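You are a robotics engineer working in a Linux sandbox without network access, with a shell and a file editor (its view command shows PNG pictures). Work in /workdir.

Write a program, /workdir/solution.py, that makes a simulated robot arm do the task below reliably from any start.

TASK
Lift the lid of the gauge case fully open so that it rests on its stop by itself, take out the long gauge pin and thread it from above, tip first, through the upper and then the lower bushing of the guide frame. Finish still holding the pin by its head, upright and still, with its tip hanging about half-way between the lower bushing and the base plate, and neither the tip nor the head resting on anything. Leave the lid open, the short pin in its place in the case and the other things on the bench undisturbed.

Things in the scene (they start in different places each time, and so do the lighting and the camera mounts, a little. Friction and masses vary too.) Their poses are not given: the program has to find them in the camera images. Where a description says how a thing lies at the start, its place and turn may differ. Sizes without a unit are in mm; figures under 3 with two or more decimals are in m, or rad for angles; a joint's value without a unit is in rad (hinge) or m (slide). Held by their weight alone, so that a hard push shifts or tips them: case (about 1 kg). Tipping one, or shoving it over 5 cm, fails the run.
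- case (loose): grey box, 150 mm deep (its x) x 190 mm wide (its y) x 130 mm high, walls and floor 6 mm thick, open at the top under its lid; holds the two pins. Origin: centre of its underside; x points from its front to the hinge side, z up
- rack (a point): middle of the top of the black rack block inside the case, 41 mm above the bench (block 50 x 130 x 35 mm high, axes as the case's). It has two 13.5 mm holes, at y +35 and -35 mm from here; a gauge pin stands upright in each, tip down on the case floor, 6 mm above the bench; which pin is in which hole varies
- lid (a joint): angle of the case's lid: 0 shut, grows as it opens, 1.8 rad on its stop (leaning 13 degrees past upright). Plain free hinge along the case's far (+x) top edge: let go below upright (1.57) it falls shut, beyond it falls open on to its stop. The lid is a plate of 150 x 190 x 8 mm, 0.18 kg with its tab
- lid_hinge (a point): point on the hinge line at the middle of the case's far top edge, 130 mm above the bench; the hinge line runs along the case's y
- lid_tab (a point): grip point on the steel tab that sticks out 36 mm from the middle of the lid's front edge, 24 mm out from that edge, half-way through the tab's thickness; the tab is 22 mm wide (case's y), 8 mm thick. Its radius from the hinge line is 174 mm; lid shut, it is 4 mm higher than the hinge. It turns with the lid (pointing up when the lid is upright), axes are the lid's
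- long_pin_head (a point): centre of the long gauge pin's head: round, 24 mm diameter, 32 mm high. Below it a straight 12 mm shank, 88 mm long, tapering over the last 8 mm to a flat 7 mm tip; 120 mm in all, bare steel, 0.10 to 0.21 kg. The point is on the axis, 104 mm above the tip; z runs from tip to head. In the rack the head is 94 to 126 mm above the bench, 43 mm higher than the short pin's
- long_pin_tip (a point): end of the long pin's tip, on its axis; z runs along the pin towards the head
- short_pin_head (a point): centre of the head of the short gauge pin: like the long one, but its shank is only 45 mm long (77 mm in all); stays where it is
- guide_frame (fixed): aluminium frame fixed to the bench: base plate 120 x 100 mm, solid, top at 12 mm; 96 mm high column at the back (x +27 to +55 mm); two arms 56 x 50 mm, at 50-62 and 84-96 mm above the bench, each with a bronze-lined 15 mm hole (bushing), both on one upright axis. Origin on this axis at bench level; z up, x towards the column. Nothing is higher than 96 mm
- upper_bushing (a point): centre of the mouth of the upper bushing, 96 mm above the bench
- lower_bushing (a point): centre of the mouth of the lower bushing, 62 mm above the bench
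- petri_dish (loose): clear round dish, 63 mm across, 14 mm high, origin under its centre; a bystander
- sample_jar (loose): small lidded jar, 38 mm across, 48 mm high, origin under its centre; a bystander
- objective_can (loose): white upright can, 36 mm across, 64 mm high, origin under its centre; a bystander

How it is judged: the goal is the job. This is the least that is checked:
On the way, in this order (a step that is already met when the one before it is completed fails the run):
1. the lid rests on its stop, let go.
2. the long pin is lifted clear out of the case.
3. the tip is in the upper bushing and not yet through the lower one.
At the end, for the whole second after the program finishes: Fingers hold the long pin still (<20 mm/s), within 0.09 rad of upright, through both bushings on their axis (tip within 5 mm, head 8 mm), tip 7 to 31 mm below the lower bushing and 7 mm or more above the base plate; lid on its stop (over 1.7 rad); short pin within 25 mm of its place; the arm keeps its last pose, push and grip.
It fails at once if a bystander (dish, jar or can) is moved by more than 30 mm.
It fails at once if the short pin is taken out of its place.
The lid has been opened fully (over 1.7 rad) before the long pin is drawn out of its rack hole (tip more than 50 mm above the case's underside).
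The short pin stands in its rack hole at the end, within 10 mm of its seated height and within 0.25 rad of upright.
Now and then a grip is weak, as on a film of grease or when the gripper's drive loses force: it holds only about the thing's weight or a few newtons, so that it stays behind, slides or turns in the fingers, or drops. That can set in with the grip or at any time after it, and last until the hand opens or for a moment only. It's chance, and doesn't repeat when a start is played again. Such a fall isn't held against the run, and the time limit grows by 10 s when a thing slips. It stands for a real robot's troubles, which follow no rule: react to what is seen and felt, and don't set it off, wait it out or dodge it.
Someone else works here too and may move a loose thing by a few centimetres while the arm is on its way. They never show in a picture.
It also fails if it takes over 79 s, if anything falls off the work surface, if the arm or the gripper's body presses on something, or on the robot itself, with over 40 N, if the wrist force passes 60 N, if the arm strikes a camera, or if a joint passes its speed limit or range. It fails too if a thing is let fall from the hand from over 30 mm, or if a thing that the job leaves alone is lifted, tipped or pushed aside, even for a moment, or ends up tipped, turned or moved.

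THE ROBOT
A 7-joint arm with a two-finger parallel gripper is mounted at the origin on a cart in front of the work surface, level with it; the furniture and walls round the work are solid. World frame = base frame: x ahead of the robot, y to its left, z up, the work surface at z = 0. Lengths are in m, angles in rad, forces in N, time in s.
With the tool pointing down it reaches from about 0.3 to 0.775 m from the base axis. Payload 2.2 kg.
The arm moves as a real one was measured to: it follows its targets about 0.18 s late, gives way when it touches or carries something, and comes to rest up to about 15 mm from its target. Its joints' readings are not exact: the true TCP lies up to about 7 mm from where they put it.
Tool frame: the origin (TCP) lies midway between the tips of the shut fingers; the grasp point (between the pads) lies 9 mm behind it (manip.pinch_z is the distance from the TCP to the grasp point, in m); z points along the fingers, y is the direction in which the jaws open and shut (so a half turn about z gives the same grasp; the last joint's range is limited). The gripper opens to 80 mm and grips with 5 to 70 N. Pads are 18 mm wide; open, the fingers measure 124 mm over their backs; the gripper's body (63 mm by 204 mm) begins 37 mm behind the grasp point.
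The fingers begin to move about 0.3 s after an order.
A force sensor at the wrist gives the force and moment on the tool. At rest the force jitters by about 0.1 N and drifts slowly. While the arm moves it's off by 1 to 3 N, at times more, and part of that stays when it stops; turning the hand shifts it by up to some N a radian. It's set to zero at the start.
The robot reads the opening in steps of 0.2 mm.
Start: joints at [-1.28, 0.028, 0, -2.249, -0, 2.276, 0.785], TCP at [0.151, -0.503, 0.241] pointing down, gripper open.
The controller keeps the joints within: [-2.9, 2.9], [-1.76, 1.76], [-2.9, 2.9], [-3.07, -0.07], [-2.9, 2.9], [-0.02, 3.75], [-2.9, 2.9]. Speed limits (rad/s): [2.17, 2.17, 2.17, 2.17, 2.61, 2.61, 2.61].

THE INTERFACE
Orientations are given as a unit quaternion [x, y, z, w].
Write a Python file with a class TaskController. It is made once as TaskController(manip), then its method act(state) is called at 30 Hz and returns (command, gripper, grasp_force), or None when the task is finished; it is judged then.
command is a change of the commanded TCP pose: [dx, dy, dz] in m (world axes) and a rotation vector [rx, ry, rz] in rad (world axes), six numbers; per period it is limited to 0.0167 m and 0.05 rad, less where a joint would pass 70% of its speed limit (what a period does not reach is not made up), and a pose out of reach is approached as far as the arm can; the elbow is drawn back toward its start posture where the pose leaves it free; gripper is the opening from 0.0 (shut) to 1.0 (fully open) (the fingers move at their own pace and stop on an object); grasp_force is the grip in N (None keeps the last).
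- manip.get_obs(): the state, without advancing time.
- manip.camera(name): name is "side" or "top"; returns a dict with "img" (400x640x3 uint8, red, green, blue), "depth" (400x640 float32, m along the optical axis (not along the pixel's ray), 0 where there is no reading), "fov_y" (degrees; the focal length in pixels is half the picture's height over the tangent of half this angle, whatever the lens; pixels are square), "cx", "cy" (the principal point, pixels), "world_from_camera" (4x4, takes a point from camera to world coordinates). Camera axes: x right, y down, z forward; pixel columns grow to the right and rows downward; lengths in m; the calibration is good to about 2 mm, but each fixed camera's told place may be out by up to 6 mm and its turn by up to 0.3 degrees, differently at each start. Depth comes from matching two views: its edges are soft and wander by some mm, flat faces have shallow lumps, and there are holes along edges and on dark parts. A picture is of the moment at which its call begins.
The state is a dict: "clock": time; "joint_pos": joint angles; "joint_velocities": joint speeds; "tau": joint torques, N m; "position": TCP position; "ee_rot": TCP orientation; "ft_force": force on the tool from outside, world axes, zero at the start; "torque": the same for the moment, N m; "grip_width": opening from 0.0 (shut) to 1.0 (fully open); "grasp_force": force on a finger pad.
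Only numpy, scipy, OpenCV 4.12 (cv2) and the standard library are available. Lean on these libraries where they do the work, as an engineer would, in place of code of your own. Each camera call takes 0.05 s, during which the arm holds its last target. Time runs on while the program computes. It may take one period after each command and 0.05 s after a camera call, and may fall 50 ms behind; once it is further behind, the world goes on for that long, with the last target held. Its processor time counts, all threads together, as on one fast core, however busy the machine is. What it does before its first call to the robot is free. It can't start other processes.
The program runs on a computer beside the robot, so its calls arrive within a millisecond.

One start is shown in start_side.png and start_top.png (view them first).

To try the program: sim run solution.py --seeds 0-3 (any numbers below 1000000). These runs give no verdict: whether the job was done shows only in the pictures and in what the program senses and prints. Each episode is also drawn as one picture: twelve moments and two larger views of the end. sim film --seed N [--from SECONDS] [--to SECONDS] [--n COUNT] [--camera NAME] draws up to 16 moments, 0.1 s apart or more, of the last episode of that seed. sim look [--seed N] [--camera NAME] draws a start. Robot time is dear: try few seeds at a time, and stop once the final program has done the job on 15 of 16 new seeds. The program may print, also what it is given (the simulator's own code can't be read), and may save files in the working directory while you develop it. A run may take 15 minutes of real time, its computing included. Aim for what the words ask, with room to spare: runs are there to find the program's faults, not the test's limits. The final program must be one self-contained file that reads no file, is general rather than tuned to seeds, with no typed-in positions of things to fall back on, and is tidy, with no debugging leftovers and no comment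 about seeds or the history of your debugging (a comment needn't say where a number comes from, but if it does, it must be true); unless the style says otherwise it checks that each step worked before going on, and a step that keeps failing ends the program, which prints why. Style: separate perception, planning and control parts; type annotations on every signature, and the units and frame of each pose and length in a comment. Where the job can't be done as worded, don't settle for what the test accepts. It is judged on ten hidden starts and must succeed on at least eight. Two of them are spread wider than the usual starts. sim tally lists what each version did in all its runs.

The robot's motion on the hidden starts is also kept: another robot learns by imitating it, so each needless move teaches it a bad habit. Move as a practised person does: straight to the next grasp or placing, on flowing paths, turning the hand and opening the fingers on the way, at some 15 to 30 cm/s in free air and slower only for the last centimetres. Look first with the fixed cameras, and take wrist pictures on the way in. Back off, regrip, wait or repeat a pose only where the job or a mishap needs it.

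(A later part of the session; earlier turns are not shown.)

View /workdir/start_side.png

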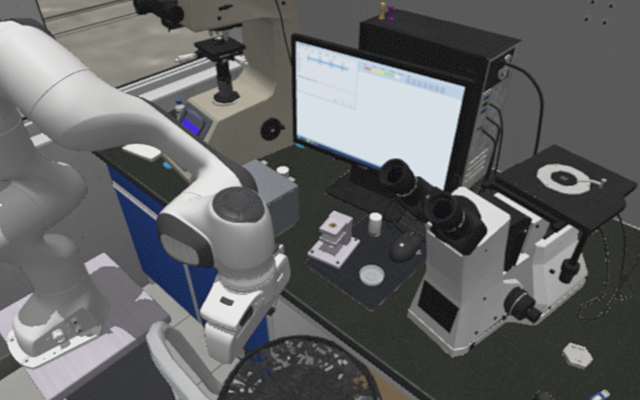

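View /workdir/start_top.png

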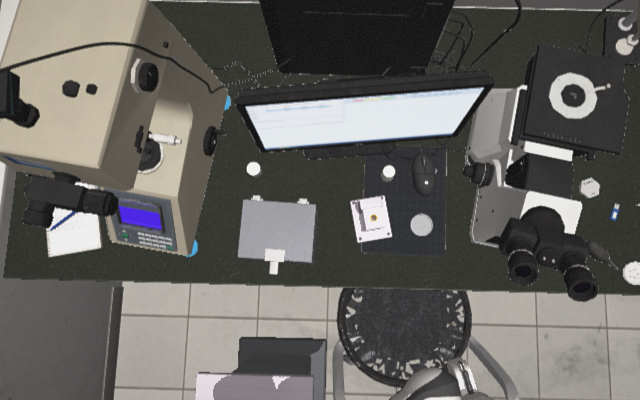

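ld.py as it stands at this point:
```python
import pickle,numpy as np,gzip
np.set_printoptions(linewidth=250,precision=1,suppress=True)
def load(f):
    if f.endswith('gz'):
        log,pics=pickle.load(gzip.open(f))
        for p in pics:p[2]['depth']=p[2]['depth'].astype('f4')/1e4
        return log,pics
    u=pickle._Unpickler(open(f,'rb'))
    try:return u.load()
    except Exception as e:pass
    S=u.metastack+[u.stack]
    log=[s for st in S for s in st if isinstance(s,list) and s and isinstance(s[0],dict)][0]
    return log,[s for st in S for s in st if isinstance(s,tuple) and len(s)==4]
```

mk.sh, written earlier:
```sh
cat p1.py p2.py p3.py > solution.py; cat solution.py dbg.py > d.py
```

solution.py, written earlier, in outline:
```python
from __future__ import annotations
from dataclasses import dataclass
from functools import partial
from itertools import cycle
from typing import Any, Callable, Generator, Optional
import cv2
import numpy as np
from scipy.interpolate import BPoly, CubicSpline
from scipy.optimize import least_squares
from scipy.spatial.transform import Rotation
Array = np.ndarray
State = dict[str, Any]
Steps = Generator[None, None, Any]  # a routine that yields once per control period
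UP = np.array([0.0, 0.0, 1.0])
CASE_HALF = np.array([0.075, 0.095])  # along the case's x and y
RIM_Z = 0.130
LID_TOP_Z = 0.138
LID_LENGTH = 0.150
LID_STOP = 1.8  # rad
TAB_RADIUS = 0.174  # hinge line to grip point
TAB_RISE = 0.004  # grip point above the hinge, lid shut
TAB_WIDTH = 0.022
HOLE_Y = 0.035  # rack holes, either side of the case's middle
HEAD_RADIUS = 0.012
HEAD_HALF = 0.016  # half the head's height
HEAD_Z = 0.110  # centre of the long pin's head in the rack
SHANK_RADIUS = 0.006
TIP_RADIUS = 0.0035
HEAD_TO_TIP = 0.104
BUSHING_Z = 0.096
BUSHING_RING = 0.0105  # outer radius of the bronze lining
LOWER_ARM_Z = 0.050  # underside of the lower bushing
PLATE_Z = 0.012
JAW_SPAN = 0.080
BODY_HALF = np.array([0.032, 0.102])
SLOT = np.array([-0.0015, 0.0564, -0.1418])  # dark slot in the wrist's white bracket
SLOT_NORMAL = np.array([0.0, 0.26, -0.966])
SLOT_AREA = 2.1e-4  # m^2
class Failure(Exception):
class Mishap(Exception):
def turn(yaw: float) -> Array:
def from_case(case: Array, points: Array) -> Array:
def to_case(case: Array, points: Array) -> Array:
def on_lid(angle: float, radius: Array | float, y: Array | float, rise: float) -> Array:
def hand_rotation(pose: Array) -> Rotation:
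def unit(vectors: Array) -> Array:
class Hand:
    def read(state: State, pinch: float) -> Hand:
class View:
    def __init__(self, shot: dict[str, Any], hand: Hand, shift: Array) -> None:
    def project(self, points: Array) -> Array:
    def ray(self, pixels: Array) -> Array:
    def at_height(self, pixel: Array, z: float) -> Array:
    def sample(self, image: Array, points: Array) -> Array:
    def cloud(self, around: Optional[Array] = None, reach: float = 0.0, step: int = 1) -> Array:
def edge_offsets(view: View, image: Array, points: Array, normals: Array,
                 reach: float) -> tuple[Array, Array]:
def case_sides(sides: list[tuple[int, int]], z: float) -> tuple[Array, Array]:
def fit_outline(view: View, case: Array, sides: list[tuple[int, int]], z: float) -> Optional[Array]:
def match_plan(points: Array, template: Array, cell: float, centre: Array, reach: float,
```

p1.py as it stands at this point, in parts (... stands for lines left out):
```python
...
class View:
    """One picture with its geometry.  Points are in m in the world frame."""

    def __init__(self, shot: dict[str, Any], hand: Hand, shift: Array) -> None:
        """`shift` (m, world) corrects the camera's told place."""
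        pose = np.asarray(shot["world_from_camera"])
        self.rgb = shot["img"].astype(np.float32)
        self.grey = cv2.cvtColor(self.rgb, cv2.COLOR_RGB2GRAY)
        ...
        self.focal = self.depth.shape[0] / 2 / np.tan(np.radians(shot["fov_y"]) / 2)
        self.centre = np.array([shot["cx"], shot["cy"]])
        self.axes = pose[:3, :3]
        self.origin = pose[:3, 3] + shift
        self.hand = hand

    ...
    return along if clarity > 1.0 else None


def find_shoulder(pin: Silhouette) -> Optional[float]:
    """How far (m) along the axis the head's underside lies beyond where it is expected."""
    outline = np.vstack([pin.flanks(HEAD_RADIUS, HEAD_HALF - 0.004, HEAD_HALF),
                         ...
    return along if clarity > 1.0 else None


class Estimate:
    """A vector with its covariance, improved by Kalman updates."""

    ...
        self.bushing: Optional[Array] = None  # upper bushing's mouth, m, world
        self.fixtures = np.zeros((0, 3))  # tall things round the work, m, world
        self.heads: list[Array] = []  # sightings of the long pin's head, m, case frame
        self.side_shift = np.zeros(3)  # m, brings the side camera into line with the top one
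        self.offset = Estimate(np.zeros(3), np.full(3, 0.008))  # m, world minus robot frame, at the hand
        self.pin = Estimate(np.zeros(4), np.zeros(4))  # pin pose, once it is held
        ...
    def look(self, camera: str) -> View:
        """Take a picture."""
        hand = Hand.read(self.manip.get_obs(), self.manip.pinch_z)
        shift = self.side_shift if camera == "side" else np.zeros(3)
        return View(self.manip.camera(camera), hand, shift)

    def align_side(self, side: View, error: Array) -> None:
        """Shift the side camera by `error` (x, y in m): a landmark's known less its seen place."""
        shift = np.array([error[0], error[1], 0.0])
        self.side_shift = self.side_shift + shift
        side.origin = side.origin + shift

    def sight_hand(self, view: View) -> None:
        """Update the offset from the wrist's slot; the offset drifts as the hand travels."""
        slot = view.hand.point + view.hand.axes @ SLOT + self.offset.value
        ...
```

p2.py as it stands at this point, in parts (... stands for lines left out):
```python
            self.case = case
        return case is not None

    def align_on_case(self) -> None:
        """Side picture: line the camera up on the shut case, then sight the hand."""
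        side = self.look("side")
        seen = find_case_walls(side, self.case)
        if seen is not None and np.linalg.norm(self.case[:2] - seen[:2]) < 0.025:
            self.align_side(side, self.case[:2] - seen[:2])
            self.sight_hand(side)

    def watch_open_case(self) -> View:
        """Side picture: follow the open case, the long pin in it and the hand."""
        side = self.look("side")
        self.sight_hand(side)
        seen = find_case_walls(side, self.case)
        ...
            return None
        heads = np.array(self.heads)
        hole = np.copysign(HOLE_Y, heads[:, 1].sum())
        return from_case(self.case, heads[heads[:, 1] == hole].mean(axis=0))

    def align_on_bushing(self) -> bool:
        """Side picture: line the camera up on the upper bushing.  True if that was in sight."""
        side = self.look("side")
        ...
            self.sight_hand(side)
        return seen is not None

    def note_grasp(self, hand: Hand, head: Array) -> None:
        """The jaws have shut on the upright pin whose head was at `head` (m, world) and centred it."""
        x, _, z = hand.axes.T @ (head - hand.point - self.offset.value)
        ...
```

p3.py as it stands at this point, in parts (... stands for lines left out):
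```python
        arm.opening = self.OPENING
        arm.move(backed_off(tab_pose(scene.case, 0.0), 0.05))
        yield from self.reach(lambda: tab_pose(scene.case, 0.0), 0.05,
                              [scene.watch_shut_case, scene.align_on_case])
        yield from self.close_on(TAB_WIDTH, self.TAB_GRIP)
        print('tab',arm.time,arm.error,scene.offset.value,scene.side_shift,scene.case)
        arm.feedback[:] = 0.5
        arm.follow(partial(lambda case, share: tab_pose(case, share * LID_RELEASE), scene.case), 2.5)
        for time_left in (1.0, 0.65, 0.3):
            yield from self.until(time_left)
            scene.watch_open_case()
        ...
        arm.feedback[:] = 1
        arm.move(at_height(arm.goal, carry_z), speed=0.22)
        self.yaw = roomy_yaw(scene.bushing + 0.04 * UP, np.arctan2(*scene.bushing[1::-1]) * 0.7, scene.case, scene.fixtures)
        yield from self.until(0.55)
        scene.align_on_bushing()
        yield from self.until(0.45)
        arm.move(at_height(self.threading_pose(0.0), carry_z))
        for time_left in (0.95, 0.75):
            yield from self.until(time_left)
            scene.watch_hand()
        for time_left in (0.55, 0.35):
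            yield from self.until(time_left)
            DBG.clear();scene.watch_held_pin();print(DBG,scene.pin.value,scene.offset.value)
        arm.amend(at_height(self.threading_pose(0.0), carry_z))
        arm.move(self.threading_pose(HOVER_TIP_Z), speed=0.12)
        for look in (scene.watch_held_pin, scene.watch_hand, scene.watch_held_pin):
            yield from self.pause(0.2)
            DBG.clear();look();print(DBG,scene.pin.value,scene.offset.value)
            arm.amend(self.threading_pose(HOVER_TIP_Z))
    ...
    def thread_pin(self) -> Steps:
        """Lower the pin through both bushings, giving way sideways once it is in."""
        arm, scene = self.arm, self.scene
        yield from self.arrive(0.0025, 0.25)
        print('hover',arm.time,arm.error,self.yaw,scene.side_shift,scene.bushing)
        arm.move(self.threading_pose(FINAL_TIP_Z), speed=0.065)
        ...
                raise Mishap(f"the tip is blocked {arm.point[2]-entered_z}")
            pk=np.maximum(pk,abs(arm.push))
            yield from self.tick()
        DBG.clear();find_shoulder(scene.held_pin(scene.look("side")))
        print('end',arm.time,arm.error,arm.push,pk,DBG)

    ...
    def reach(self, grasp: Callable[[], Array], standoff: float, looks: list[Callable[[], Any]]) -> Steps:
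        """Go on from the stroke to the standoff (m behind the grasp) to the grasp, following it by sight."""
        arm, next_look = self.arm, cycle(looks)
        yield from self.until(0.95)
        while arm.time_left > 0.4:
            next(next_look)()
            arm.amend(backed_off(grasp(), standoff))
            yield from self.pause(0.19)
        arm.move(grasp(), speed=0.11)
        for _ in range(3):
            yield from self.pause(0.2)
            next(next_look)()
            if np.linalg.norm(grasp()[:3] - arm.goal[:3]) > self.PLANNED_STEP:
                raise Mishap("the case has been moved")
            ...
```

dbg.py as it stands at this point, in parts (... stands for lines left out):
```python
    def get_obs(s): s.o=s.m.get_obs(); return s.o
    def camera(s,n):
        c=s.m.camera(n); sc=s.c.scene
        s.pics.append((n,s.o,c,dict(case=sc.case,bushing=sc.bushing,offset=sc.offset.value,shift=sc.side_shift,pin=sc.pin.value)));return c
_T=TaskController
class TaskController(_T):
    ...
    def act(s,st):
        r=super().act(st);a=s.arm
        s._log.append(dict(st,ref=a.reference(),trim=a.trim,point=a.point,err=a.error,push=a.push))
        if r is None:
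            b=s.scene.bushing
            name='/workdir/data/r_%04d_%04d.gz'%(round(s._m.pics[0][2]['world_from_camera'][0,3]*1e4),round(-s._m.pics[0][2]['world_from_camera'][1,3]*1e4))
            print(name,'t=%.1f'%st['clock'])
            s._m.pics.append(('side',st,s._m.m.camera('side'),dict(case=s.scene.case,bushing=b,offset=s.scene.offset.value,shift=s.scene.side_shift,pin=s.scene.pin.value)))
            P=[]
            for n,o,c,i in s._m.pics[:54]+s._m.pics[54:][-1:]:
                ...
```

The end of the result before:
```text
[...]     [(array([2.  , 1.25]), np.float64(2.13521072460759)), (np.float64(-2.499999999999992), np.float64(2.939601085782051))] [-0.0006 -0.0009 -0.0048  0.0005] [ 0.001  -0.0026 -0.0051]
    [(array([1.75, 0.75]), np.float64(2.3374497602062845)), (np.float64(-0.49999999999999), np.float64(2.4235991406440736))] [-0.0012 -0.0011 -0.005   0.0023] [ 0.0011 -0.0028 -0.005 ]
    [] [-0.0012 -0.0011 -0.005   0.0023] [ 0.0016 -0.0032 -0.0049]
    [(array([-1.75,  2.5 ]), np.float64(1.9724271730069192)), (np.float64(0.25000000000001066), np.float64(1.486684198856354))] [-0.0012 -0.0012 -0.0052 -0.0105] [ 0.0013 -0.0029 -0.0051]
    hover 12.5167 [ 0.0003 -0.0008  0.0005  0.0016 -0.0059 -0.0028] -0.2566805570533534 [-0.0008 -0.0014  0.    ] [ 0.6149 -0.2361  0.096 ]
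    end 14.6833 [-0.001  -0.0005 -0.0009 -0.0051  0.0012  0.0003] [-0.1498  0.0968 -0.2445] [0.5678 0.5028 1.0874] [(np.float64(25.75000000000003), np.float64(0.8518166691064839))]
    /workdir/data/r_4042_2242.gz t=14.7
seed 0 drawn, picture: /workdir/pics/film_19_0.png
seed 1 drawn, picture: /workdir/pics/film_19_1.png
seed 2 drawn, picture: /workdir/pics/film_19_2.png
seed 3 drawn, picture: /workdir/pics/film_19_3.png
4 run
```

View /workdir/pics/film_19_2.png

```bash
cd /workdir; rm -f data/r_*.pkl; cat > v10.py <<'E'
from ld import *
from solution import *
import glob,sys
rows=[]
for f in sys.argv[1:]:
    log,pics=load(f);ims=[]
    for n,st,c,i in [p for p in pics if p[0]=='side'][-7:]:
        v=View(c,Hand.read(st,.0088),i['shift']);pin=i['pin'];p=Silhouette(v,v.hand.point+i['offset']+v.hand.axes@pin[:3],v.hand.axes@pin_axis(pin))
        g=np.stack(np.meshgrid(np.arange(-.05,.05,.0004),np.arange(-.03,.13,.0004)),-1);im=np.clip(v.sample(v.rgb,p.head+g@p.plane)[...,::-1]*1.3,0,255).astype('u1').copy()
        for o in np.vstack([p.flanks(.012,-.016,.016)[::3],p.rim(.012,.016,1),p.flanks(.006,.03,.096)[::5],p.rim(.0035,.104,1)[::3]]):cv2.circle(im,(int((o[0]+.05)/.0004),int((o[1]+.03)/.0004)),1,(0,0,255))
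        cv2.putText(im,'%.1f'%st['clock'],(0,14),0,.5,(0,255,0));ims.append(im)
    rows.append(np.hstack(ims))
cv2.imwrite('a.png',np.vstack(rows))
E
python3 v10.py data/r_*gz
cat > pl.py <<'E'
from ld import *
import cv2,sys
rows=[]
for f in sys.argv[1:]:
    log,_=load(f);t=np.array([l['clock'] for l in log]);p=np.array([l['position'] for l in log]);v=np.r_[0,np.linalg.norm(np.diff(p,axis=0),axis=1)/np.diff(t)]
    im=np.full((400,1800,3),255,'u1');sx=1780/t[-1]
    def L(y,y0,k,c):cv2.polylines(im,[np.c_[t*sx,y0-y*k].astype('i4')],False,c,1,cv2.LINE_AA)
    for s in range(int(t[-1])+1):cv2.line(im,(int(s*sx),0),(int(s*sx),400),(220,220,220));cv2.putText(im,str(s),(int(s*sx),12),0,.4,0)
    for y in(150,110,70,30,230,330):cv2.line(im,(0,y),(1800,y),(200,200,200))
    L(v,150,400,(0,0,0));L(np.array([l['grip_width'] for l in log]),150,100,(0,160,200));L(np.array([l['grasp_force'] for l in log]),150,1,(200,0,200))
    for k,c in enumerate([(0,0,255),(0,160,0),(255,0,0)]):L(np.array([l['err'][k] for l in log]),230,8000,c);L(np.array([l['ft_force'][k] for l in log]),330,10,c)
    rows.append(im)
cv2.imwrite('b.png',np.vstack(rows))
E
python3 pl.py data/r_4029_2055.gz data/r_3890_2237.gz
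```

View /workdir/a.png

View /workdir/b.png

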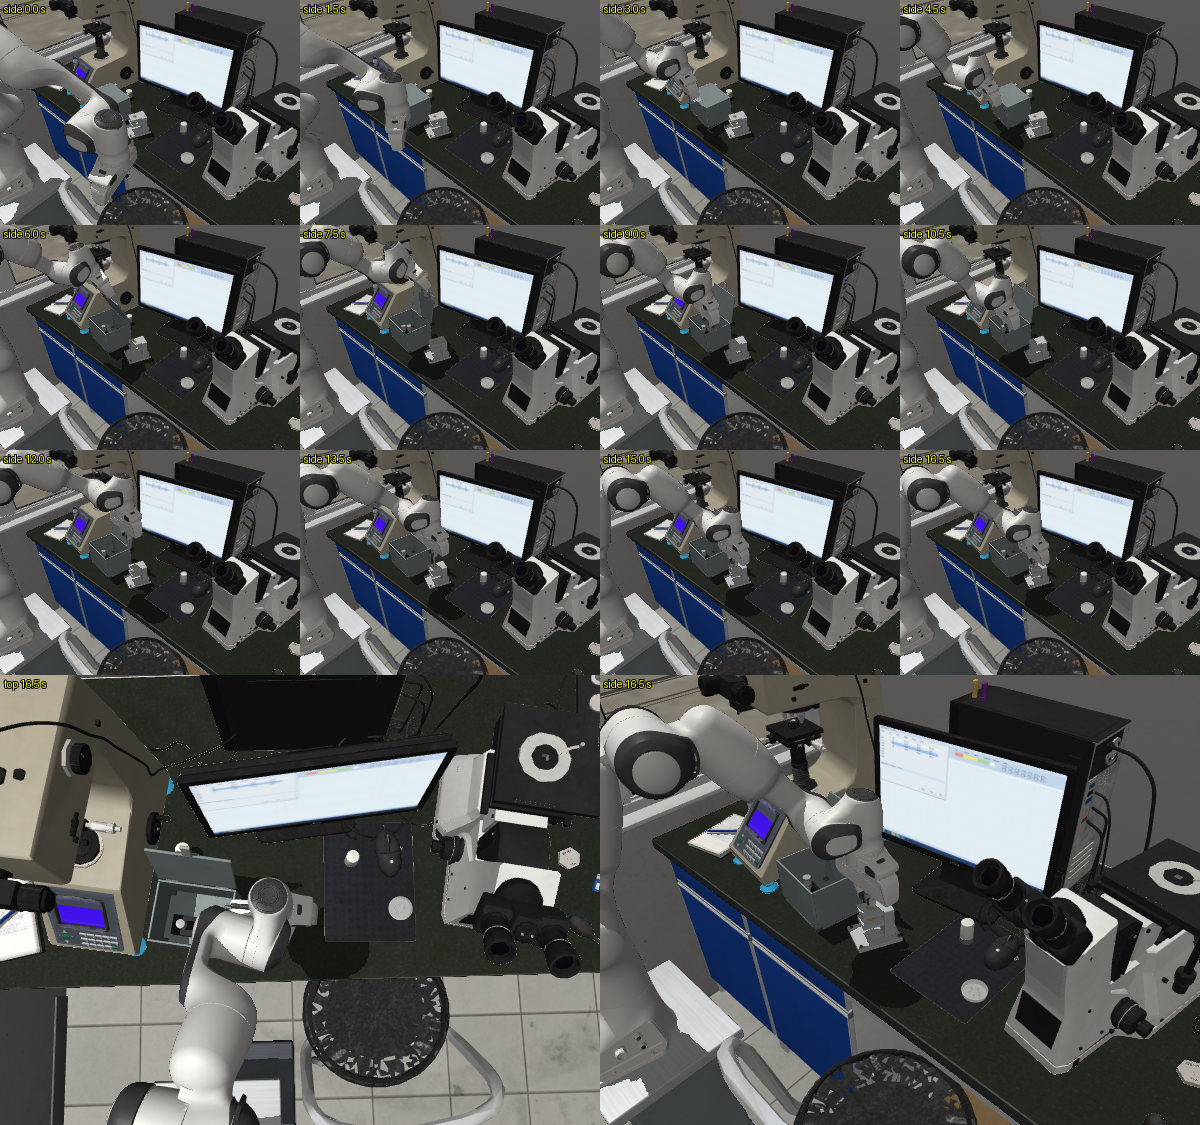

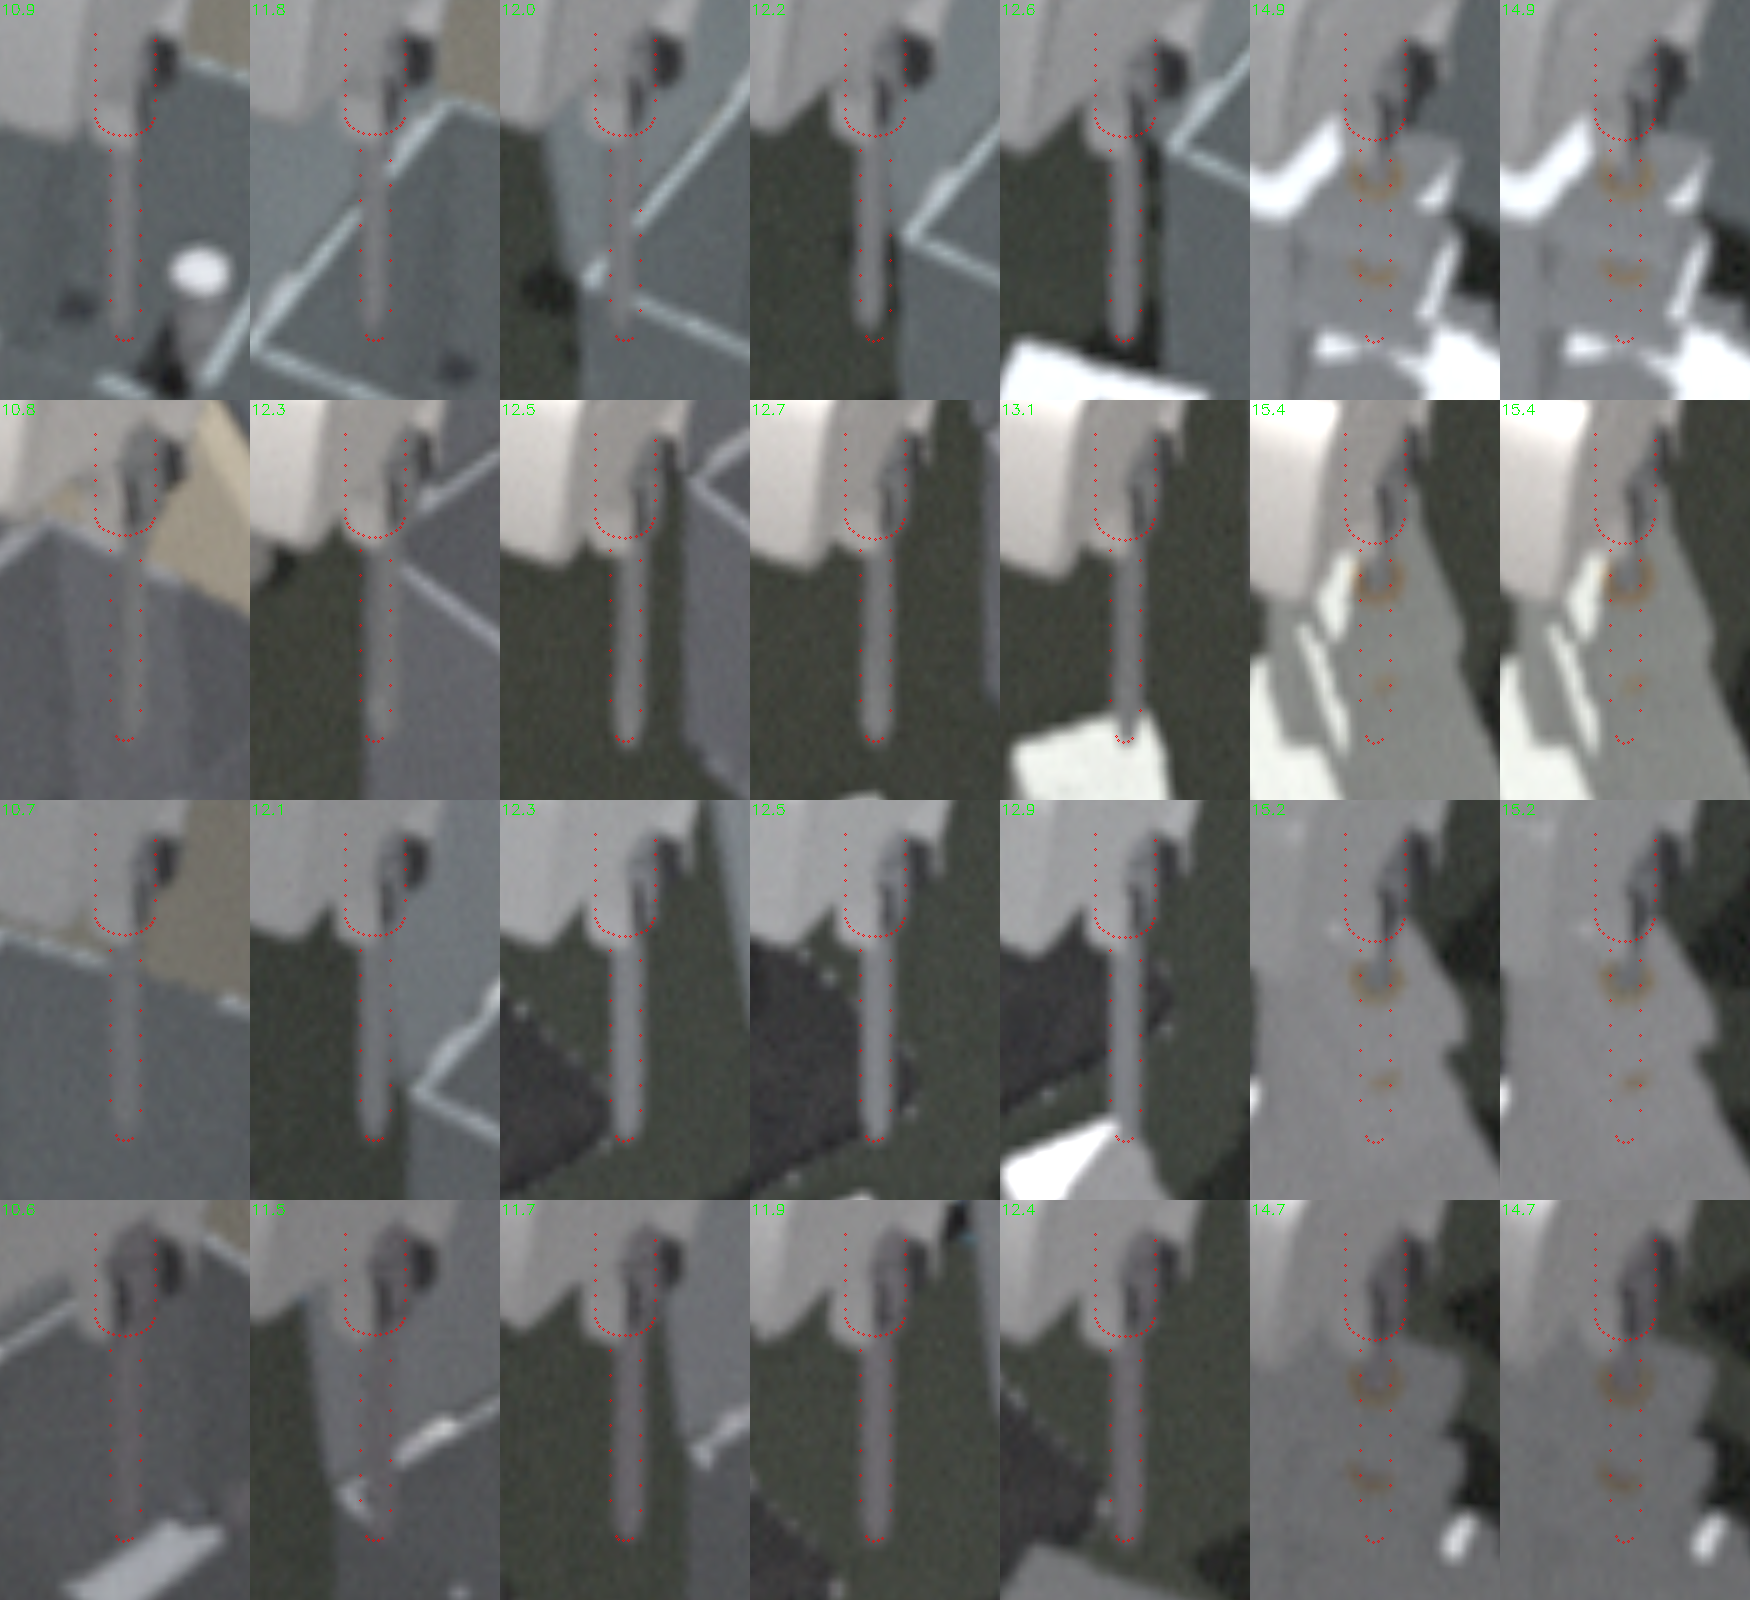

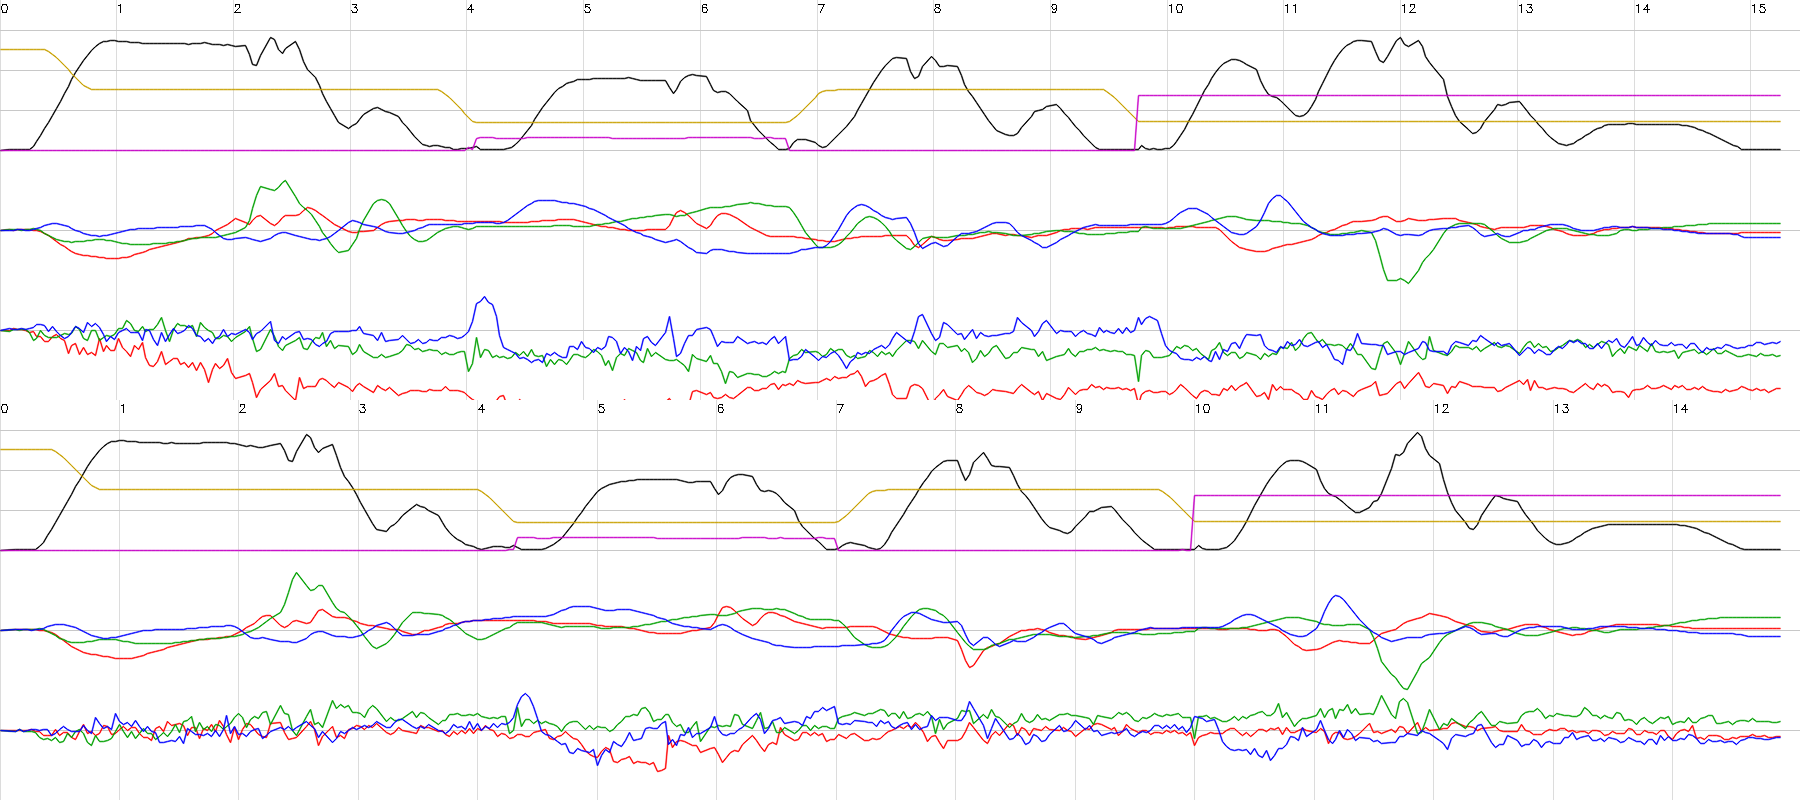

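```bash
cd /workdir; python3 - <<'E'
import re
s=open('p1.py').read()
i=s.index('def find_shoulder');j=s.index('class Estimate');s=s[:i]+s[j:]
i=s.index('    def align_side');j=s.index('    def sight_hand')
s=s[:i]+'''    def look_side(self) -> Optional[View]:
        """Side picture, lined up with the top camera on the bushing; None until that has been seen."""
        side = self.look("side")
        if len(self.side_shifts) < 5:
            seen = find_bushing(side, self.bushing, 0.04)
            if seen is not None:
                self.side_shifts.append(self.bushing - seen)
        if not self.side_shifts:
            return None
        side.origin = side.origin + np.median(self.side_shifts, axis=0)
        self.sight_hand(side)
        return side

'''+s[j:]
s=s.replace('''        shift = self.side_shift if camera == "side" else np.zeros(3)
        return View(self.manip.camera(camera), hand, shift)''','''        return View(self.manip.camera(camera), hand)''')
s=s.replace('''hand: Hand, shift: Array) -> None:
        """`shift` (m, world) corrects the camera's told place."""
''','''hand: Hand) -> None:
''').replace("pose[:3, 3] + shift","pose[:3, 3]")
s=s.replace("self.side_shift = np.zeros(3)  # m, brings the side camera into line with the top one","self.side_shifts: list[Array] = []  # readings of the side camera's misplacement, m, world")
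s=s.replace('''    def look_side(self) -> Optional[View]:
        """Side picture, lined up with the top camera on the bushing; None until that has been seen."""''','''    def look_side(self) -> View:
        """Side picture, lined up with the top camera on the upper bushing; also sights the hand."""''').replace('''        if not self.side_shifts:
            return None
        side.origin = side.origin + np.median(self.side_shifts, axis=0)
        self.sight_hand(side)
''','''        if self.side_shifts:
            side.origin = side.origin + np.median(self.side_shifts, axis=0)
            self.sight_hand(side)
''')
open('p1.py','w').write(s)
s=open('p2.py').read()
i=s.index('    def align_on_case');j=s.index('    def watch_open_case');s=s[:i]+s[j:]
i=s.index('    def align_on_bushing');j=s.index('    def note_grasp');s=s[:i]+s[j:]
s=s.replace('''self.look("side")
        self.sight_hand(side)''','self.look_side()').replace("heads[heads[:, 1] == hole].mean(axis=0)","np.median(heads[heads[:, 1] == hole], axis=0)")
open('p2.py','w').write(s)
s=open('p3.py').read()
s=s.replace("scene.align_on_case","scene.look_side").replace("scene.side_shift,","np.array(scene.side_shifts)[:,:2].ravel(),")
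s=s.replace('''        yield from self.until(0.55)
        scene.align_on_bushing()
        yield from self.until(0.45)
''','''        yield from self.until(0.55)
''')
s=s.replace('''(0.95, 0.75):''','(1.0, 0.8):').replace("for time_left in (0.55, 0.35):","for time_left in (0.55,):")
s=s.replace('''        for look in (scene.watch_held_pin, scene.watch_hand, scene.watch_held_pin):
            yield from self.pause(0.2)''','''        for look in (scene.watch_held_pin, scene.watch_held_pin, scene.watch_hand, scene.watch_held_pin):
            yield from self.pause(0.14)''').replace("HOVER_TIP_Z), speed=0.12","HOVER_TIP_Z), speed=0.11").replace("self.arrive(0.0025, 0.25)","self.arrive(0.0025, 0.3)")
s=s.replace('''        arm.move(self.threading_pose(HOVER''','''        yield from self.until(0.45)
        arm.move(self.threading_pose(HOVER''')
s=s.replace('''        yield from self.until(0.95)
        while arm.time_left > 0.4:
            next(next_look)()
            arm.amend(backed_off(grasp(), standoff))
            yield from self.pause(0.19)
        arm.move(grasp(), speed=0.11)
        for _ in range(3):
            yield from self.pause(0.2)
''','''        for time_left in (1.05, 0.82, 0.6):
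            yield from self.until(time_left)
            next(next_look)()
            arm.amend(backed_off(grasp(), standoff))
        yield from self.until(0.5)
        arm.move(grasp(), speed=0.11)
        for _ in range(4):
            yield from self.pause(0.17)
''')
s=s.replace("        arm.feedback[:] = 0.5\n","        arm.feedback[:] = 0.5\n        scene.heads.clear()\n")
s=s.replace('''DBG.clear();find_shoulder(scene.held_pin(scene.look("side")))''','scene.look_side()').replace("pk,DBG)","pk)")
s=s.replace("print(DBG,scene.pin.value,scene.offset.value)","print([(np.round(a,1).tolist(),round(float(b),1)) for a,b in DBG],scene.pin.value*1e3,scene.offset.value*1e3)")
open('p3.py','w').write(s)
s=open('dbg.py').read()
s=s.replace("sc.side_shift,","_sh(sc),").replace("s.scene.side_shift,","_sh(s.scene),").replace("class _M","def _sh(sc): return np.median(sc.side_shifts,0) if sc.side_shifts else np.zeros(3)\nclass _M",1)
s=s.replace("        if r is None:","""        if s.holding and st['grasp_force']<.7*a.grip and getattr(s,'_w',-9)<st['clock']-1: s._w=st['clock'];print('WEAK',st['clock'],st['grasp_force'],a.width)
        if r is None:""")
open('dbg.py','w').write(s)
E
sed -i "s/View(c,Hand.read(st,.0088),\([^;]*\));/View(c,Hand.read(st,.0088));v.origin=v.origin+\1;/" v9.py v10.py
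sh mk.sh; sim run d.py --seeds 4-15 > o.txt; grep -v '^    \[' o.txt | cut -c1-260
```

```text
seed 4: ran (16.39 s, 0.29 s of it while the program computed)
  peaks (forces smoothed over 0.04 s; joint_speed as a share of its limit): {'wrist_N': 3.2, 'joint_speed': 0.34}
  printed:
    tab 3.9667 [ 0.0009 -0.      0.0021  0.0017 -0.0031  0.0035] [-0.0054  0.0006 -0.0036] [-0.0029  0.0054 -0.0029  0.0054 -0.0029  0.0055] [ 0.5703 -0.0494 -0.1664]
    yaw 0.0
    pin 9.4833 [ 0.0003  0.0002  0.0006 -0.0016  0.0007  0.0023] [-0.0064  0.0016 -0.0039] [ 0.5695 -0.0467 -0.1743] [-0.0202 -0.0208 -0.0202 -0.0193 -0.0194 -0.0206 -0.0193 -0.0292] -0.035 [ 0.0003  0.     -0.0036 -0.0004]
    hover 12.5333 [ 0.     -0.0009  0.0001 -0.0001 -0.0056 -0.0008] -0.4119301505619028 [-0.0029  0.0054 -0.0029  0.0054 -0.0029  0.0055 -0.0029  0.0054 -0.0029  0.0055] [ 0.5232 -0.3492  0.096 ]
    end 14.7 [-0.      0.0003 -0.0009 -0.0088  0.0045  0.0017] [-0.2773 -0.2423  0.1037] [0.6017 0.5759 1.2653]
    /workdir/data/r_4049_2180.gz t=14.7
seed 5: ran (16.32 s, 0.22 s of it while the program computed)
  peaks (forces smoothed over 0.04 s; joint_speed as a share of its limit): {'wrist_N': 3.54, 'joint_speed': 0.35}
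  printed:
    tab 4.0667 [ 0.0006  0.0004  0.0018 -0.0012 -0.0014  0.0032] [-0.0009 -0.0016 -0.001 ] [-0.0012 -0.0031 -0.0012 -0.0032 -0.0013 -0.0031] [ 0.5355  0.0231 -0.048 ]
    yaw 0.0
    pin 9.5833 [-0.0002  0.0007  0.0006 -0.0013  0.0008 -0.0002] [-0.002  -0.0009 -0.0008] [ 0.5344  0.0279 -0.051 ] [-0.0195 -0.0198 -0.0228 -0.0189 -0.018  -0.0194 -0.0191] -0.035 [-0.0002  0.     -0.0036 -0.0007]
    hover 12.5333 [ 0.0005 -0.0013 -0.0001 -0.0016 -0.0048 -0.0011] -0.35236949598241635 [-0.0012 -0.0031 -0.0012 -0.0032 -0.0013 -0.0031 -0.0011 -0.0031 -0.0012 -0.0031] [ 0.4783 -0.2634  0.096 ]
    end 14.7 [-0.001  -0.     -0.0006 -0.0013 -0.0004  0.0013] [-0.1254 -0.0125 -0.3121] [0.5263 0.6262 0.8148]
    /workdir/data/r_3793_2178.gz t=14.7
seed 6: ran (15.96 s, 0.26 s of it while the program computed)
  peaks (forces smoothed over 0.04 s; joint_speed as a share of its limit): {'wrist_N': 3.61, 'joint_speed': 0.35}
  printed:
    tab 4.1 [ 0.0009  0.0005  0.0017  0.0021 -0.0011  0.0006] [-0.0011 -0.0031 -0.0018] [-0.0073 -0.0079 -0.0071 -0.0079 -0.0072 -0.0079] [ 0.548   0.0196 -0.0432]
    yaw 0.0
    pin 9.6167 [-0.0002  0.0001  0.0006 -0.0018  0.0006 -0.0007] [-0.0006 -0.0022 -0.0024] [ 0.5497  0.0204 -0.0478] [-0.0199 -0.0212 -0.0198 -0.0192 -0.0197 -0.0192 -0.0201 -0.0217] -0.035 [-0.0002  0.     -0.0036 -0.0005]
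    hover 12.1333 [ 0.0008 -0.0002  0.0001  0.0016 -0.0053  0.0009] -0.21587252344415095 [-0.0073 -0.0079 -0.0071 -0.0079 -0.0072 -0.0079 -0.0071 -0.008  -0.0071 -0.0079] [ 0.5304 -0.169   0.096 ]
    end 14.3 [-0.     -0.0001 -0.0009  0.0026 -0.0022 -0.0002] [ 0.0333  0.0924 -0.1486] [0.7272 0.6861 1.6516]
    /workdir/data/r_3871_2365.gz t=14.3
seed 7: ran (19.39 s, 0.39 s of it while the program computed)
  peaks (forces smoothed over 0.04 s; joint_speed as a share of its limit): {'wrist_N': 18.3, 'joint_speed': 0.34}
  printed:
    tab 3.7 [ 0.0009  0.0009  0.0009  0.0011 -0.      0.0004] [ 0.0003 -0.0013 -0.0014] [ 0.0045 -0.0034  0.0045 -0.0034  0.0046 -0.0034] [ 0.5386 -0.0796  0.103 ]
    yaw 0.0
    pin 9.1833 [ 0.0001  0.0002  0.0004 -0.0019  0.001   0.0009] [ 0.0008 -0.0003 -0.0021] [ 0.5426 -0.0739  0.1188] [-0.0177 -0.0211 -0.022  -0.0237 -0.0196 -0.0196 -0.0179 -0.0178] -0.035 [ 0.0002  0.     -0.0034 -0.0012]
    WEAK 9.35 12.993806339800358 0.023278509316770186
    9.8 s, threading the long pin: it slipped out of the fingers
    yaw 0.0
    pin 12.6833 [-0.0002  0.0004  0.0008  0.0004 -0.0013  0.0009] [ 0.0007 -0.0002 -0.002 ] [ 0.5422 -0.0699  0.1019] [-0.0111 -0.0111 -0.012  -0.01   -0.0106] -0.035 [-0.0002  0.     -0.0038  0.0013]
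    hover 15.4333 [ 0.0004 -0.0009  0.0006 -0.     -0.0058  0.0041] -0.3647516045601751 [ 0.0045 -0.0034  0.0045 -0.0034  0.0046 -0.0034  0.0045 -0.0034  0.0046 -0.0034] [ 0.5247 -0.3012  0.096 ]
    end 17.6 [-0.0004  0.0001 -0.0008 -0.0057  0.0024  0.0038] [ 0.0882 -0.274   0.021 ] [0.7743 0.6304 1.6495]
    /workdir/data/r_4040_2073.gz t=17.6
seed 8: ran (16.25 s, 0.25 s of it while the program computed)
  peaks (forces smoothed over 0.04 s; joint_speed as a share of its limit): {'wrist_N': 3.77, 'joint_speed': 0.34}
  printed:
    tab 3.8667 [ 0.0006  0.0007  0.0013 -0.0003 -0.0012  0.0012] [-0.0007 -0.0024 -0.0019] [-0.0009  0.0067 -0.0009  0.0068 -0.0009  0.0068] [ 0.5354 -0.021   0.1145]
    yaw 0.0
    pin 9.3833 [ 0.0002  0.0003  0.0005 -0.0005  0.0004 -0.0003] [-0.0004 -0.0018 -0.0027] [ 0.5358 -0.0192  0.1294] [-0.0206 -0.0203 -0.0203 -0.0211 -0.0195 -0.0205 -0.0206 -0.019 ] 0.035 [ 0.0002  0.     -0.0035 -0.0005]
    hover 12.4333 [ 0.0001 -0.0011 -0.0001  0.0002 -0.0051 -0.0005] -0.2943781484976368 [-0.0009  0.0067 -0.0009  0.0068 -0.0009  0.0068 -0.0009  0.0067 -0.0009  0.0068] [ 0.5789 -0.2589  0.096 ]
    end 14.6 [-0.0004  0.0004 -0.0008 -0.0087  0.0024  0.004 ] [-0.2469 -0.5014  0.0095] [0.956  1.0983 1.0278]
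    /workdir/data/r_3782_2114.gz t=14.6
seed 9: ran (17.01 s, 0.21 s of it while the program computed)
  peaks (forces smoothed over 0.04 s; joint_speed as a share of its limit): {'wrist_N': 3.37, 'joint_speed': 0.33}
  printed:
    tab 4.2333 [ 0.0012  0.0002  0.0026  0.0021 -0.004   0.0057] [ 0.0069  0.0011 -0.0029] [ 0.0134 -0.0013  0.0135 -0.0013  0.0135 -0.0012] [ 0.5902  0.0365 -0.1027]
    yaw 0.0
    pin 9.75 [ 0.0002  0.0015  0.0001  0.0001  0.0005 -0.0002] [ 0.0067  0.002  -0.0037] [ 0.5891  0.0393 -0.1025] [-0.0204 -0.0196 -0.0204 -0.0199 -0.0193 -0.0186 -0.0191 -0.0167] 0.035 [-0.      0.     -0.0031 -0.0005]
    hover 13.2333 [ 0.0004 -0.0017  0.0002 -0.0017 -0.0038 -0.0019] -0.3868109091481809 [ 0.0134 -0.0013  0.0135 -0.0013  0.0135 -0.0012  0.0136 -0.0012  0.0135 -0.0013] [ 0.4725 -0.2914  0.096 ]
    end 15.4 [ 0.0004  0.0014 -0.0007 -0.0005 -0.0016  0.0017] [-0.2963 -0.1753  0.1644] [0.6523 0.8039 0.9104]
    /workdir/data/r_3769_2226.gz t=15.4
seed 10: ran (15.87 s, 0.27 s of it while the program computed)
  peaks (forces smoothed over 0.04 s; joint_speed as a share of its limit): {'wrist_N': 3.03, 'joint_speed': 0.35}
  printed:
    tab 3.7667 [ 0.0011  0.0006  0.0013 -0.0009 -0.001   0.001 ] [-0.0004  0.0004 -0.0012] [ 0.0005 -0.0059  0.0006 -0.0059  0.0004 -0.006 ] [ 0.5253 -0.0749 -0.141 ]
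    yaw 0.0
    pin 9.2833 [ 0.      0.0003  0.0006 -0.0018  0.0009  0.0003] [-0.0007  0.0011 -0.0019] [ 0.5276 -0.0717 -0.1424] [-0.021  -0.0216 -0.0208 -0.0198 -0.0209 -0.0174 -0.0212] -0.035 [-0.      0.     -0.0036 -0.0006]
    hover 12.0333 [ 0.0005 -0.001  -0.0001 -0.0008 -0.0051 -0.0006] -0.3889848339026289 [ 0.0005 -0.0059  0.0006 -0.0059  0.0004 -0.006   0.0005 -0.006   0.0006 -0.006 ] [ 0.4976 -0.309   0.096 ]
    end 14.2 [-0.0003  0.0008 -0.0008 -0.0008 -0.0005  0.0012] [-0.1446 -0.2432  0.1654] [0.5228 0.8202 0.9963]
    /workdir/data/r_3919_2215.gz t=14.2
seed 11: ran (16.09 s, 0.29 s of it while the program computed)
  peaks (forces smoothed over 0.04 s; joint_speed as a share of its limit): {'wrist_N': 3.07, 'joint_speed': 0.34}
  printed:
    tab 3.925 [ 0.0006  0.0007  0.0014 -0.0018 -0.0009 -0.    ] [-0.0101 -0.0015 -0.0013] [-0.0149 -0.0072 -0.0149 -0.0072 -0.0149 -0.0071] [ 0.51   -0.0534 -0.186 ]
    yaw 0.0
    pin 9.4417 [ 0.0008 -0.0003  0.0004 -0.0019  0.0012 -0.0014] [-0.0102 -0.0003 -0.0011] [ 0.5077 -0.0521 -0.1869] [-0.0219 -0.0204 -0.022  -0.0208 -0.0204 -0.0194 -0.0218 -0.0103] -0.035 [ 0.0009  0.     -0.0034 -0.0009]
    hover 12.325 [-0.0001 -0.0008  0.0003  0.0005 -0.0044 -0.0004] -0.3549011568818081 [-0.0149 -0.0072 -0.0149 -0.0072 -0.0149 -0.0071 -0.0149 -0.0071 -0.0149 -0.0072] [ 0.5396 -0.2997  0.096 ]
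    end 14.4917 [ 0.0001  0.0007 -0.0008 -0.0047  0.0002  0.0036] [-0.2833 -0.4683  0.2923] [0.8156 0.9045 0.604 ]
    /workdir/data/r_3802_2193.gz t=14.5
seed 12: ran (20.53 s, 0.67 s of it while the program computed)
  peaks (forces smoothed over 0.04 s; joint_speed as a share of its limit): {'wrist_N': 3.48, 'joint_speed': 0.33}
  printed:
    2.8 s, opening the lid: the case has been moved
    3.8 s, opening the lid: the case has been moved
    5.0 s, opening the lid: the case has been moved
    tab 7.3667 [ 0.001   0.0007  0.0004 -0.0002 -0.0009 -0.0017] [-0.0005  0.0031 -0.0034] [0.0041 0.0002 0.004  0.0001 0.0041 0.0001 0.0041 0.0001 0.0041 0.0002] [ 0.5641 -0.0036  0.1837]
    yaw 0.0
    pin 12.8833 [ 0.0002  0.0002  0.0007 -0.0013  0.0004  0.0013] [-0.001   0.0039 -0.0039] [ 0.5644 -0.0002  0.191 ] [-0.0207 -0.0204 -0.0189 -0.0212 -0.0185 -0.0204 -0.0205 -0.0213] 0.035 [ 0.0003  0.     -0.0037 -0.0006]
    hover 16.3 [-0.0001 -0.0016 -0.0001 -0.0014 -0.005  -0.0023] -0.40597649817242837 [0.0041 0.0002 0.004  0.0001 0.0041 0.0001 0.0041 0.0001 0.0041 0.0002] [ 0.5355 -0.3508  0.096 ]
    end 18.4667 [ 0.0005  0.0016 -0.0007 -0.0084  0.0032 -0.0037] [-0.4629 -0.195   0.1877] [1.447  1.0624 0.7857]
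    /workdir/data/r_3839_2256.gz t=18.5
seed 13: ran (22.87 s, 0.35 s of it while the program computed)
  peaks (forces smoothed over 0.04 s; joint_speed as a share of its limit): {'wrist_N': 7.46, 'joint_speed': 0.38}
  printed:
    tab 3.9 [ 0.0009  0.0007  0.0007 -0.0018  0.0006  0.0015] [ 0.0028  0.0004 -0.0005] [0.0071 0.0024 0.0071 0.0024 0.007  0.0024] [ 0.5264 -0.0255 -0.0965]
    yaw 0.0
    pin 9.3833 [-0.0007  0.0003  0.0004 -0.0006  0.0007  0.0002] [ 0.0035  0.0009 -0.0017] [ 0.5289 -0.0228 -0.0967] [-0.0187 -0.0185 -0.02   -0.0187 -0.0182 -0.0188 -0.0197 -0.0263] 0.035 [-0.0008  0.     -0.0034 -0.0006]
    WEAK 12.3 30.882770055904984 0.023036024844720497
    hover 12.7667 [ 0.0001 -0.0012  0.0002 -0.0008 -0.0051 -0.0016] -0.3588281313042479 [0.0071 0.0024 0.0071 0.0024 0.007  0.0024 0.0071 0.0025 0.0071 0.0025] [ 0.6024 -0.339   0.096 ]
    13.4 s, threading the long pin: the tip is blocked 0.006270740391327051
    hover 14.6833 [ 0.0006 -0.0012  0.0006 -0.0065 -0.0015 -0.003 ] -0.3588281313042479 [0.0071 0.0024 0.0071 0.0024 0.007  0.0024 0.0071 0.0025 0.0071 0.0025] [ 0.6024 -0.339   0.096 ]
    15.3 s, threading the long pin: the tip is blocked 0.006636071580407965
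    hover 16.6333 [ 0.0011 -0.0007  0.0008 -0.0036 -0.0026 -0.0008] -0.3588281313042479 [0.0071 0.0024 0.0071 0.0024 0.007  0.0024 0.0071 0.0025 0.0071 0.0025] [ 0.6024 -0.339   0.096 ]
    17.2 s, threading the long pin: the tip is blocked 0.006591934541623351
    hover 18.5833 [ 0.0012 -0.0007  0.0008 -0.0025 -0.0032 -0.0006] -0.3588281313042479 [0.0071 0.0024 0.0071 0.0024 0.007  0.0024 0.0071 0.0025 0.0071 0.0025] [ 0.6024 -0.339   0.096 ]
    19.2 s, threading the long pin: the tip is blocked 0.006723752209764733
    hover 20.5333 [ 0.0012 -0.0007  0.0008 -0.0021 -0.0036  0.0001] -0.3588281313042479 [0.0071 0.0024 0.0071 0.0024 0.007  0.0024 0.0071 0.0025 0.0071 0.0025] [ 0.6024 -0.339   0.096 ]
    21.1 s, threading the long pin: the tip is blocked 0.0065324316526521875
    Stopped: threading the long pin failed 5 times; last: the tip is blocked 0.0065324316526521875
    /workdir/data/r_4031_2319.gz t=21.2
seed 14: ran (16.27 s, 0.27 s of it while the program computed)
  peaks (forces smoothed over 0.04 s; joint_speed as a share of its limit): {'wrist_N': 3.71, 'joint_speed': 0.36}
  printed:
    tab 3.95 [ 0.0008  0.0006  0.0009 -0.0003  0.0002  0.0006] [-0.0023  0.0046 -0.0033] [0.002  0.0074 0.002  0.0075 0.002  0.0075] [ 0.5342 -0.0254 -0.0502]
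    yaw 0.0
    pin 9.4333 [-0.0005  0.0001  0.0005 -0.0007  0.0005  0.0004] [-0.0022  0.0058 -0.0041] [ 0.5376 -0.0239 -0.0526] [-0.0186 -0.0169 -0.0168 -0.0173 -0.0168 -0.0164 -0.0168 -0.0228] 0.035 [-0.0005  0.     -0.0035 -0.0005]
    hover 12.4833 [ 0.0003 -0.001   0.0002  0.0019 -0.0061 -0.0009] -0.06694480989936824 [0.002  0.0074 0.002  0.0075 0.002  0.0075 0.0019 0.0074 0.002  0.0074] [ 0.6267 -0.2513  0.096 ]
    end 14.65 [ 0.0005  0.0007 -0.0009 -0.0088  0.0008  0.0037] [-0.3786 -0.3675 -0.1729] [0.6906 0.9779 1.1484]
    /workdir/data/r_3791_2220.gz t=14.7
seed 15: ran (16.83 s, 0.2 s of it while the program computed)
  peaks (forces smoothed over 0.04 s; joint_speed as a share of its limit): {'wrist_N': 3.16, 'joint_speed': 0.34}
  printed:
    tab 4.1 [-0.0001  0.0006  0.0015 -0.0001 -0.002   0.0013] [-0.0012  0.0007 -0.0013] [0.0043 0.004  0.0043 0.004  0.0043 0.0041] [ 0.5293  0.024  -0.1801]
    yaw 0.0
    pin 9.5833 [ 0.0007 -0.0002  0.0004 -0.0017  0.0009 -0.0015] [-0.0004  0.0019 -0.0025] [ 0.5327  0.0267 -0.1748] [-0.0237 -0.0254 -0.019  -0.0188 -0.0207 -0.0203 -0.0203 -0.0125] -0.035 [ 0.0007  0.     -0.0034 -0.0006]
    hover 13.0667 [-0.0006 -0.001  -0.0001 -0.0014 -0.0045 -0.0017] -0.45037335118523264 [0.0043 0.004  0.0043 0.004  0.0043 0.0041 0.0042 0.004  0.0041 0.0041] [ 0.5244 -0.3932  0.096 ]
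    end 15.2333 [-0.      0.0011 -0.0008 -0.0082  0.0055 -0.0043] [-0.1262 -0.2689 -0.0052] [0.5945 0.7789 0.7352]
    /workdir/data/r_3828_2334.gz t=15.2
seed 4 drawn, picture: /workdir/pics/film_31_4.png
seed 5 drawn, picture: /workdir/pics/film_31_5.png
seed 6 drawn, picture: /workdir/pics/film_31_6.png
seed 7 drawn, picture: /workdir/pics/film_31_7.png
seed 8 drawn, picture: /workdir/pics/film_31_8.png
seed 9 drawn, picture: /workdir/pics/film_31_9.png
seed 10 drawn, picture: /workdir/pics/film_31_10.png
seed 11 drawn, picture: /workdir/pics/film_31_11.png
seed 12 drawn, picture: /workdir/pics/film_31_12.png
seed 13 drawn, picture: /workdir/pics/film_31_13.png
seed 14 drawn, picture: /workdir/pics/film_31_14.png
seed 15 drawn, picture: /workdir/pics/film_31_15.png
12 run
```

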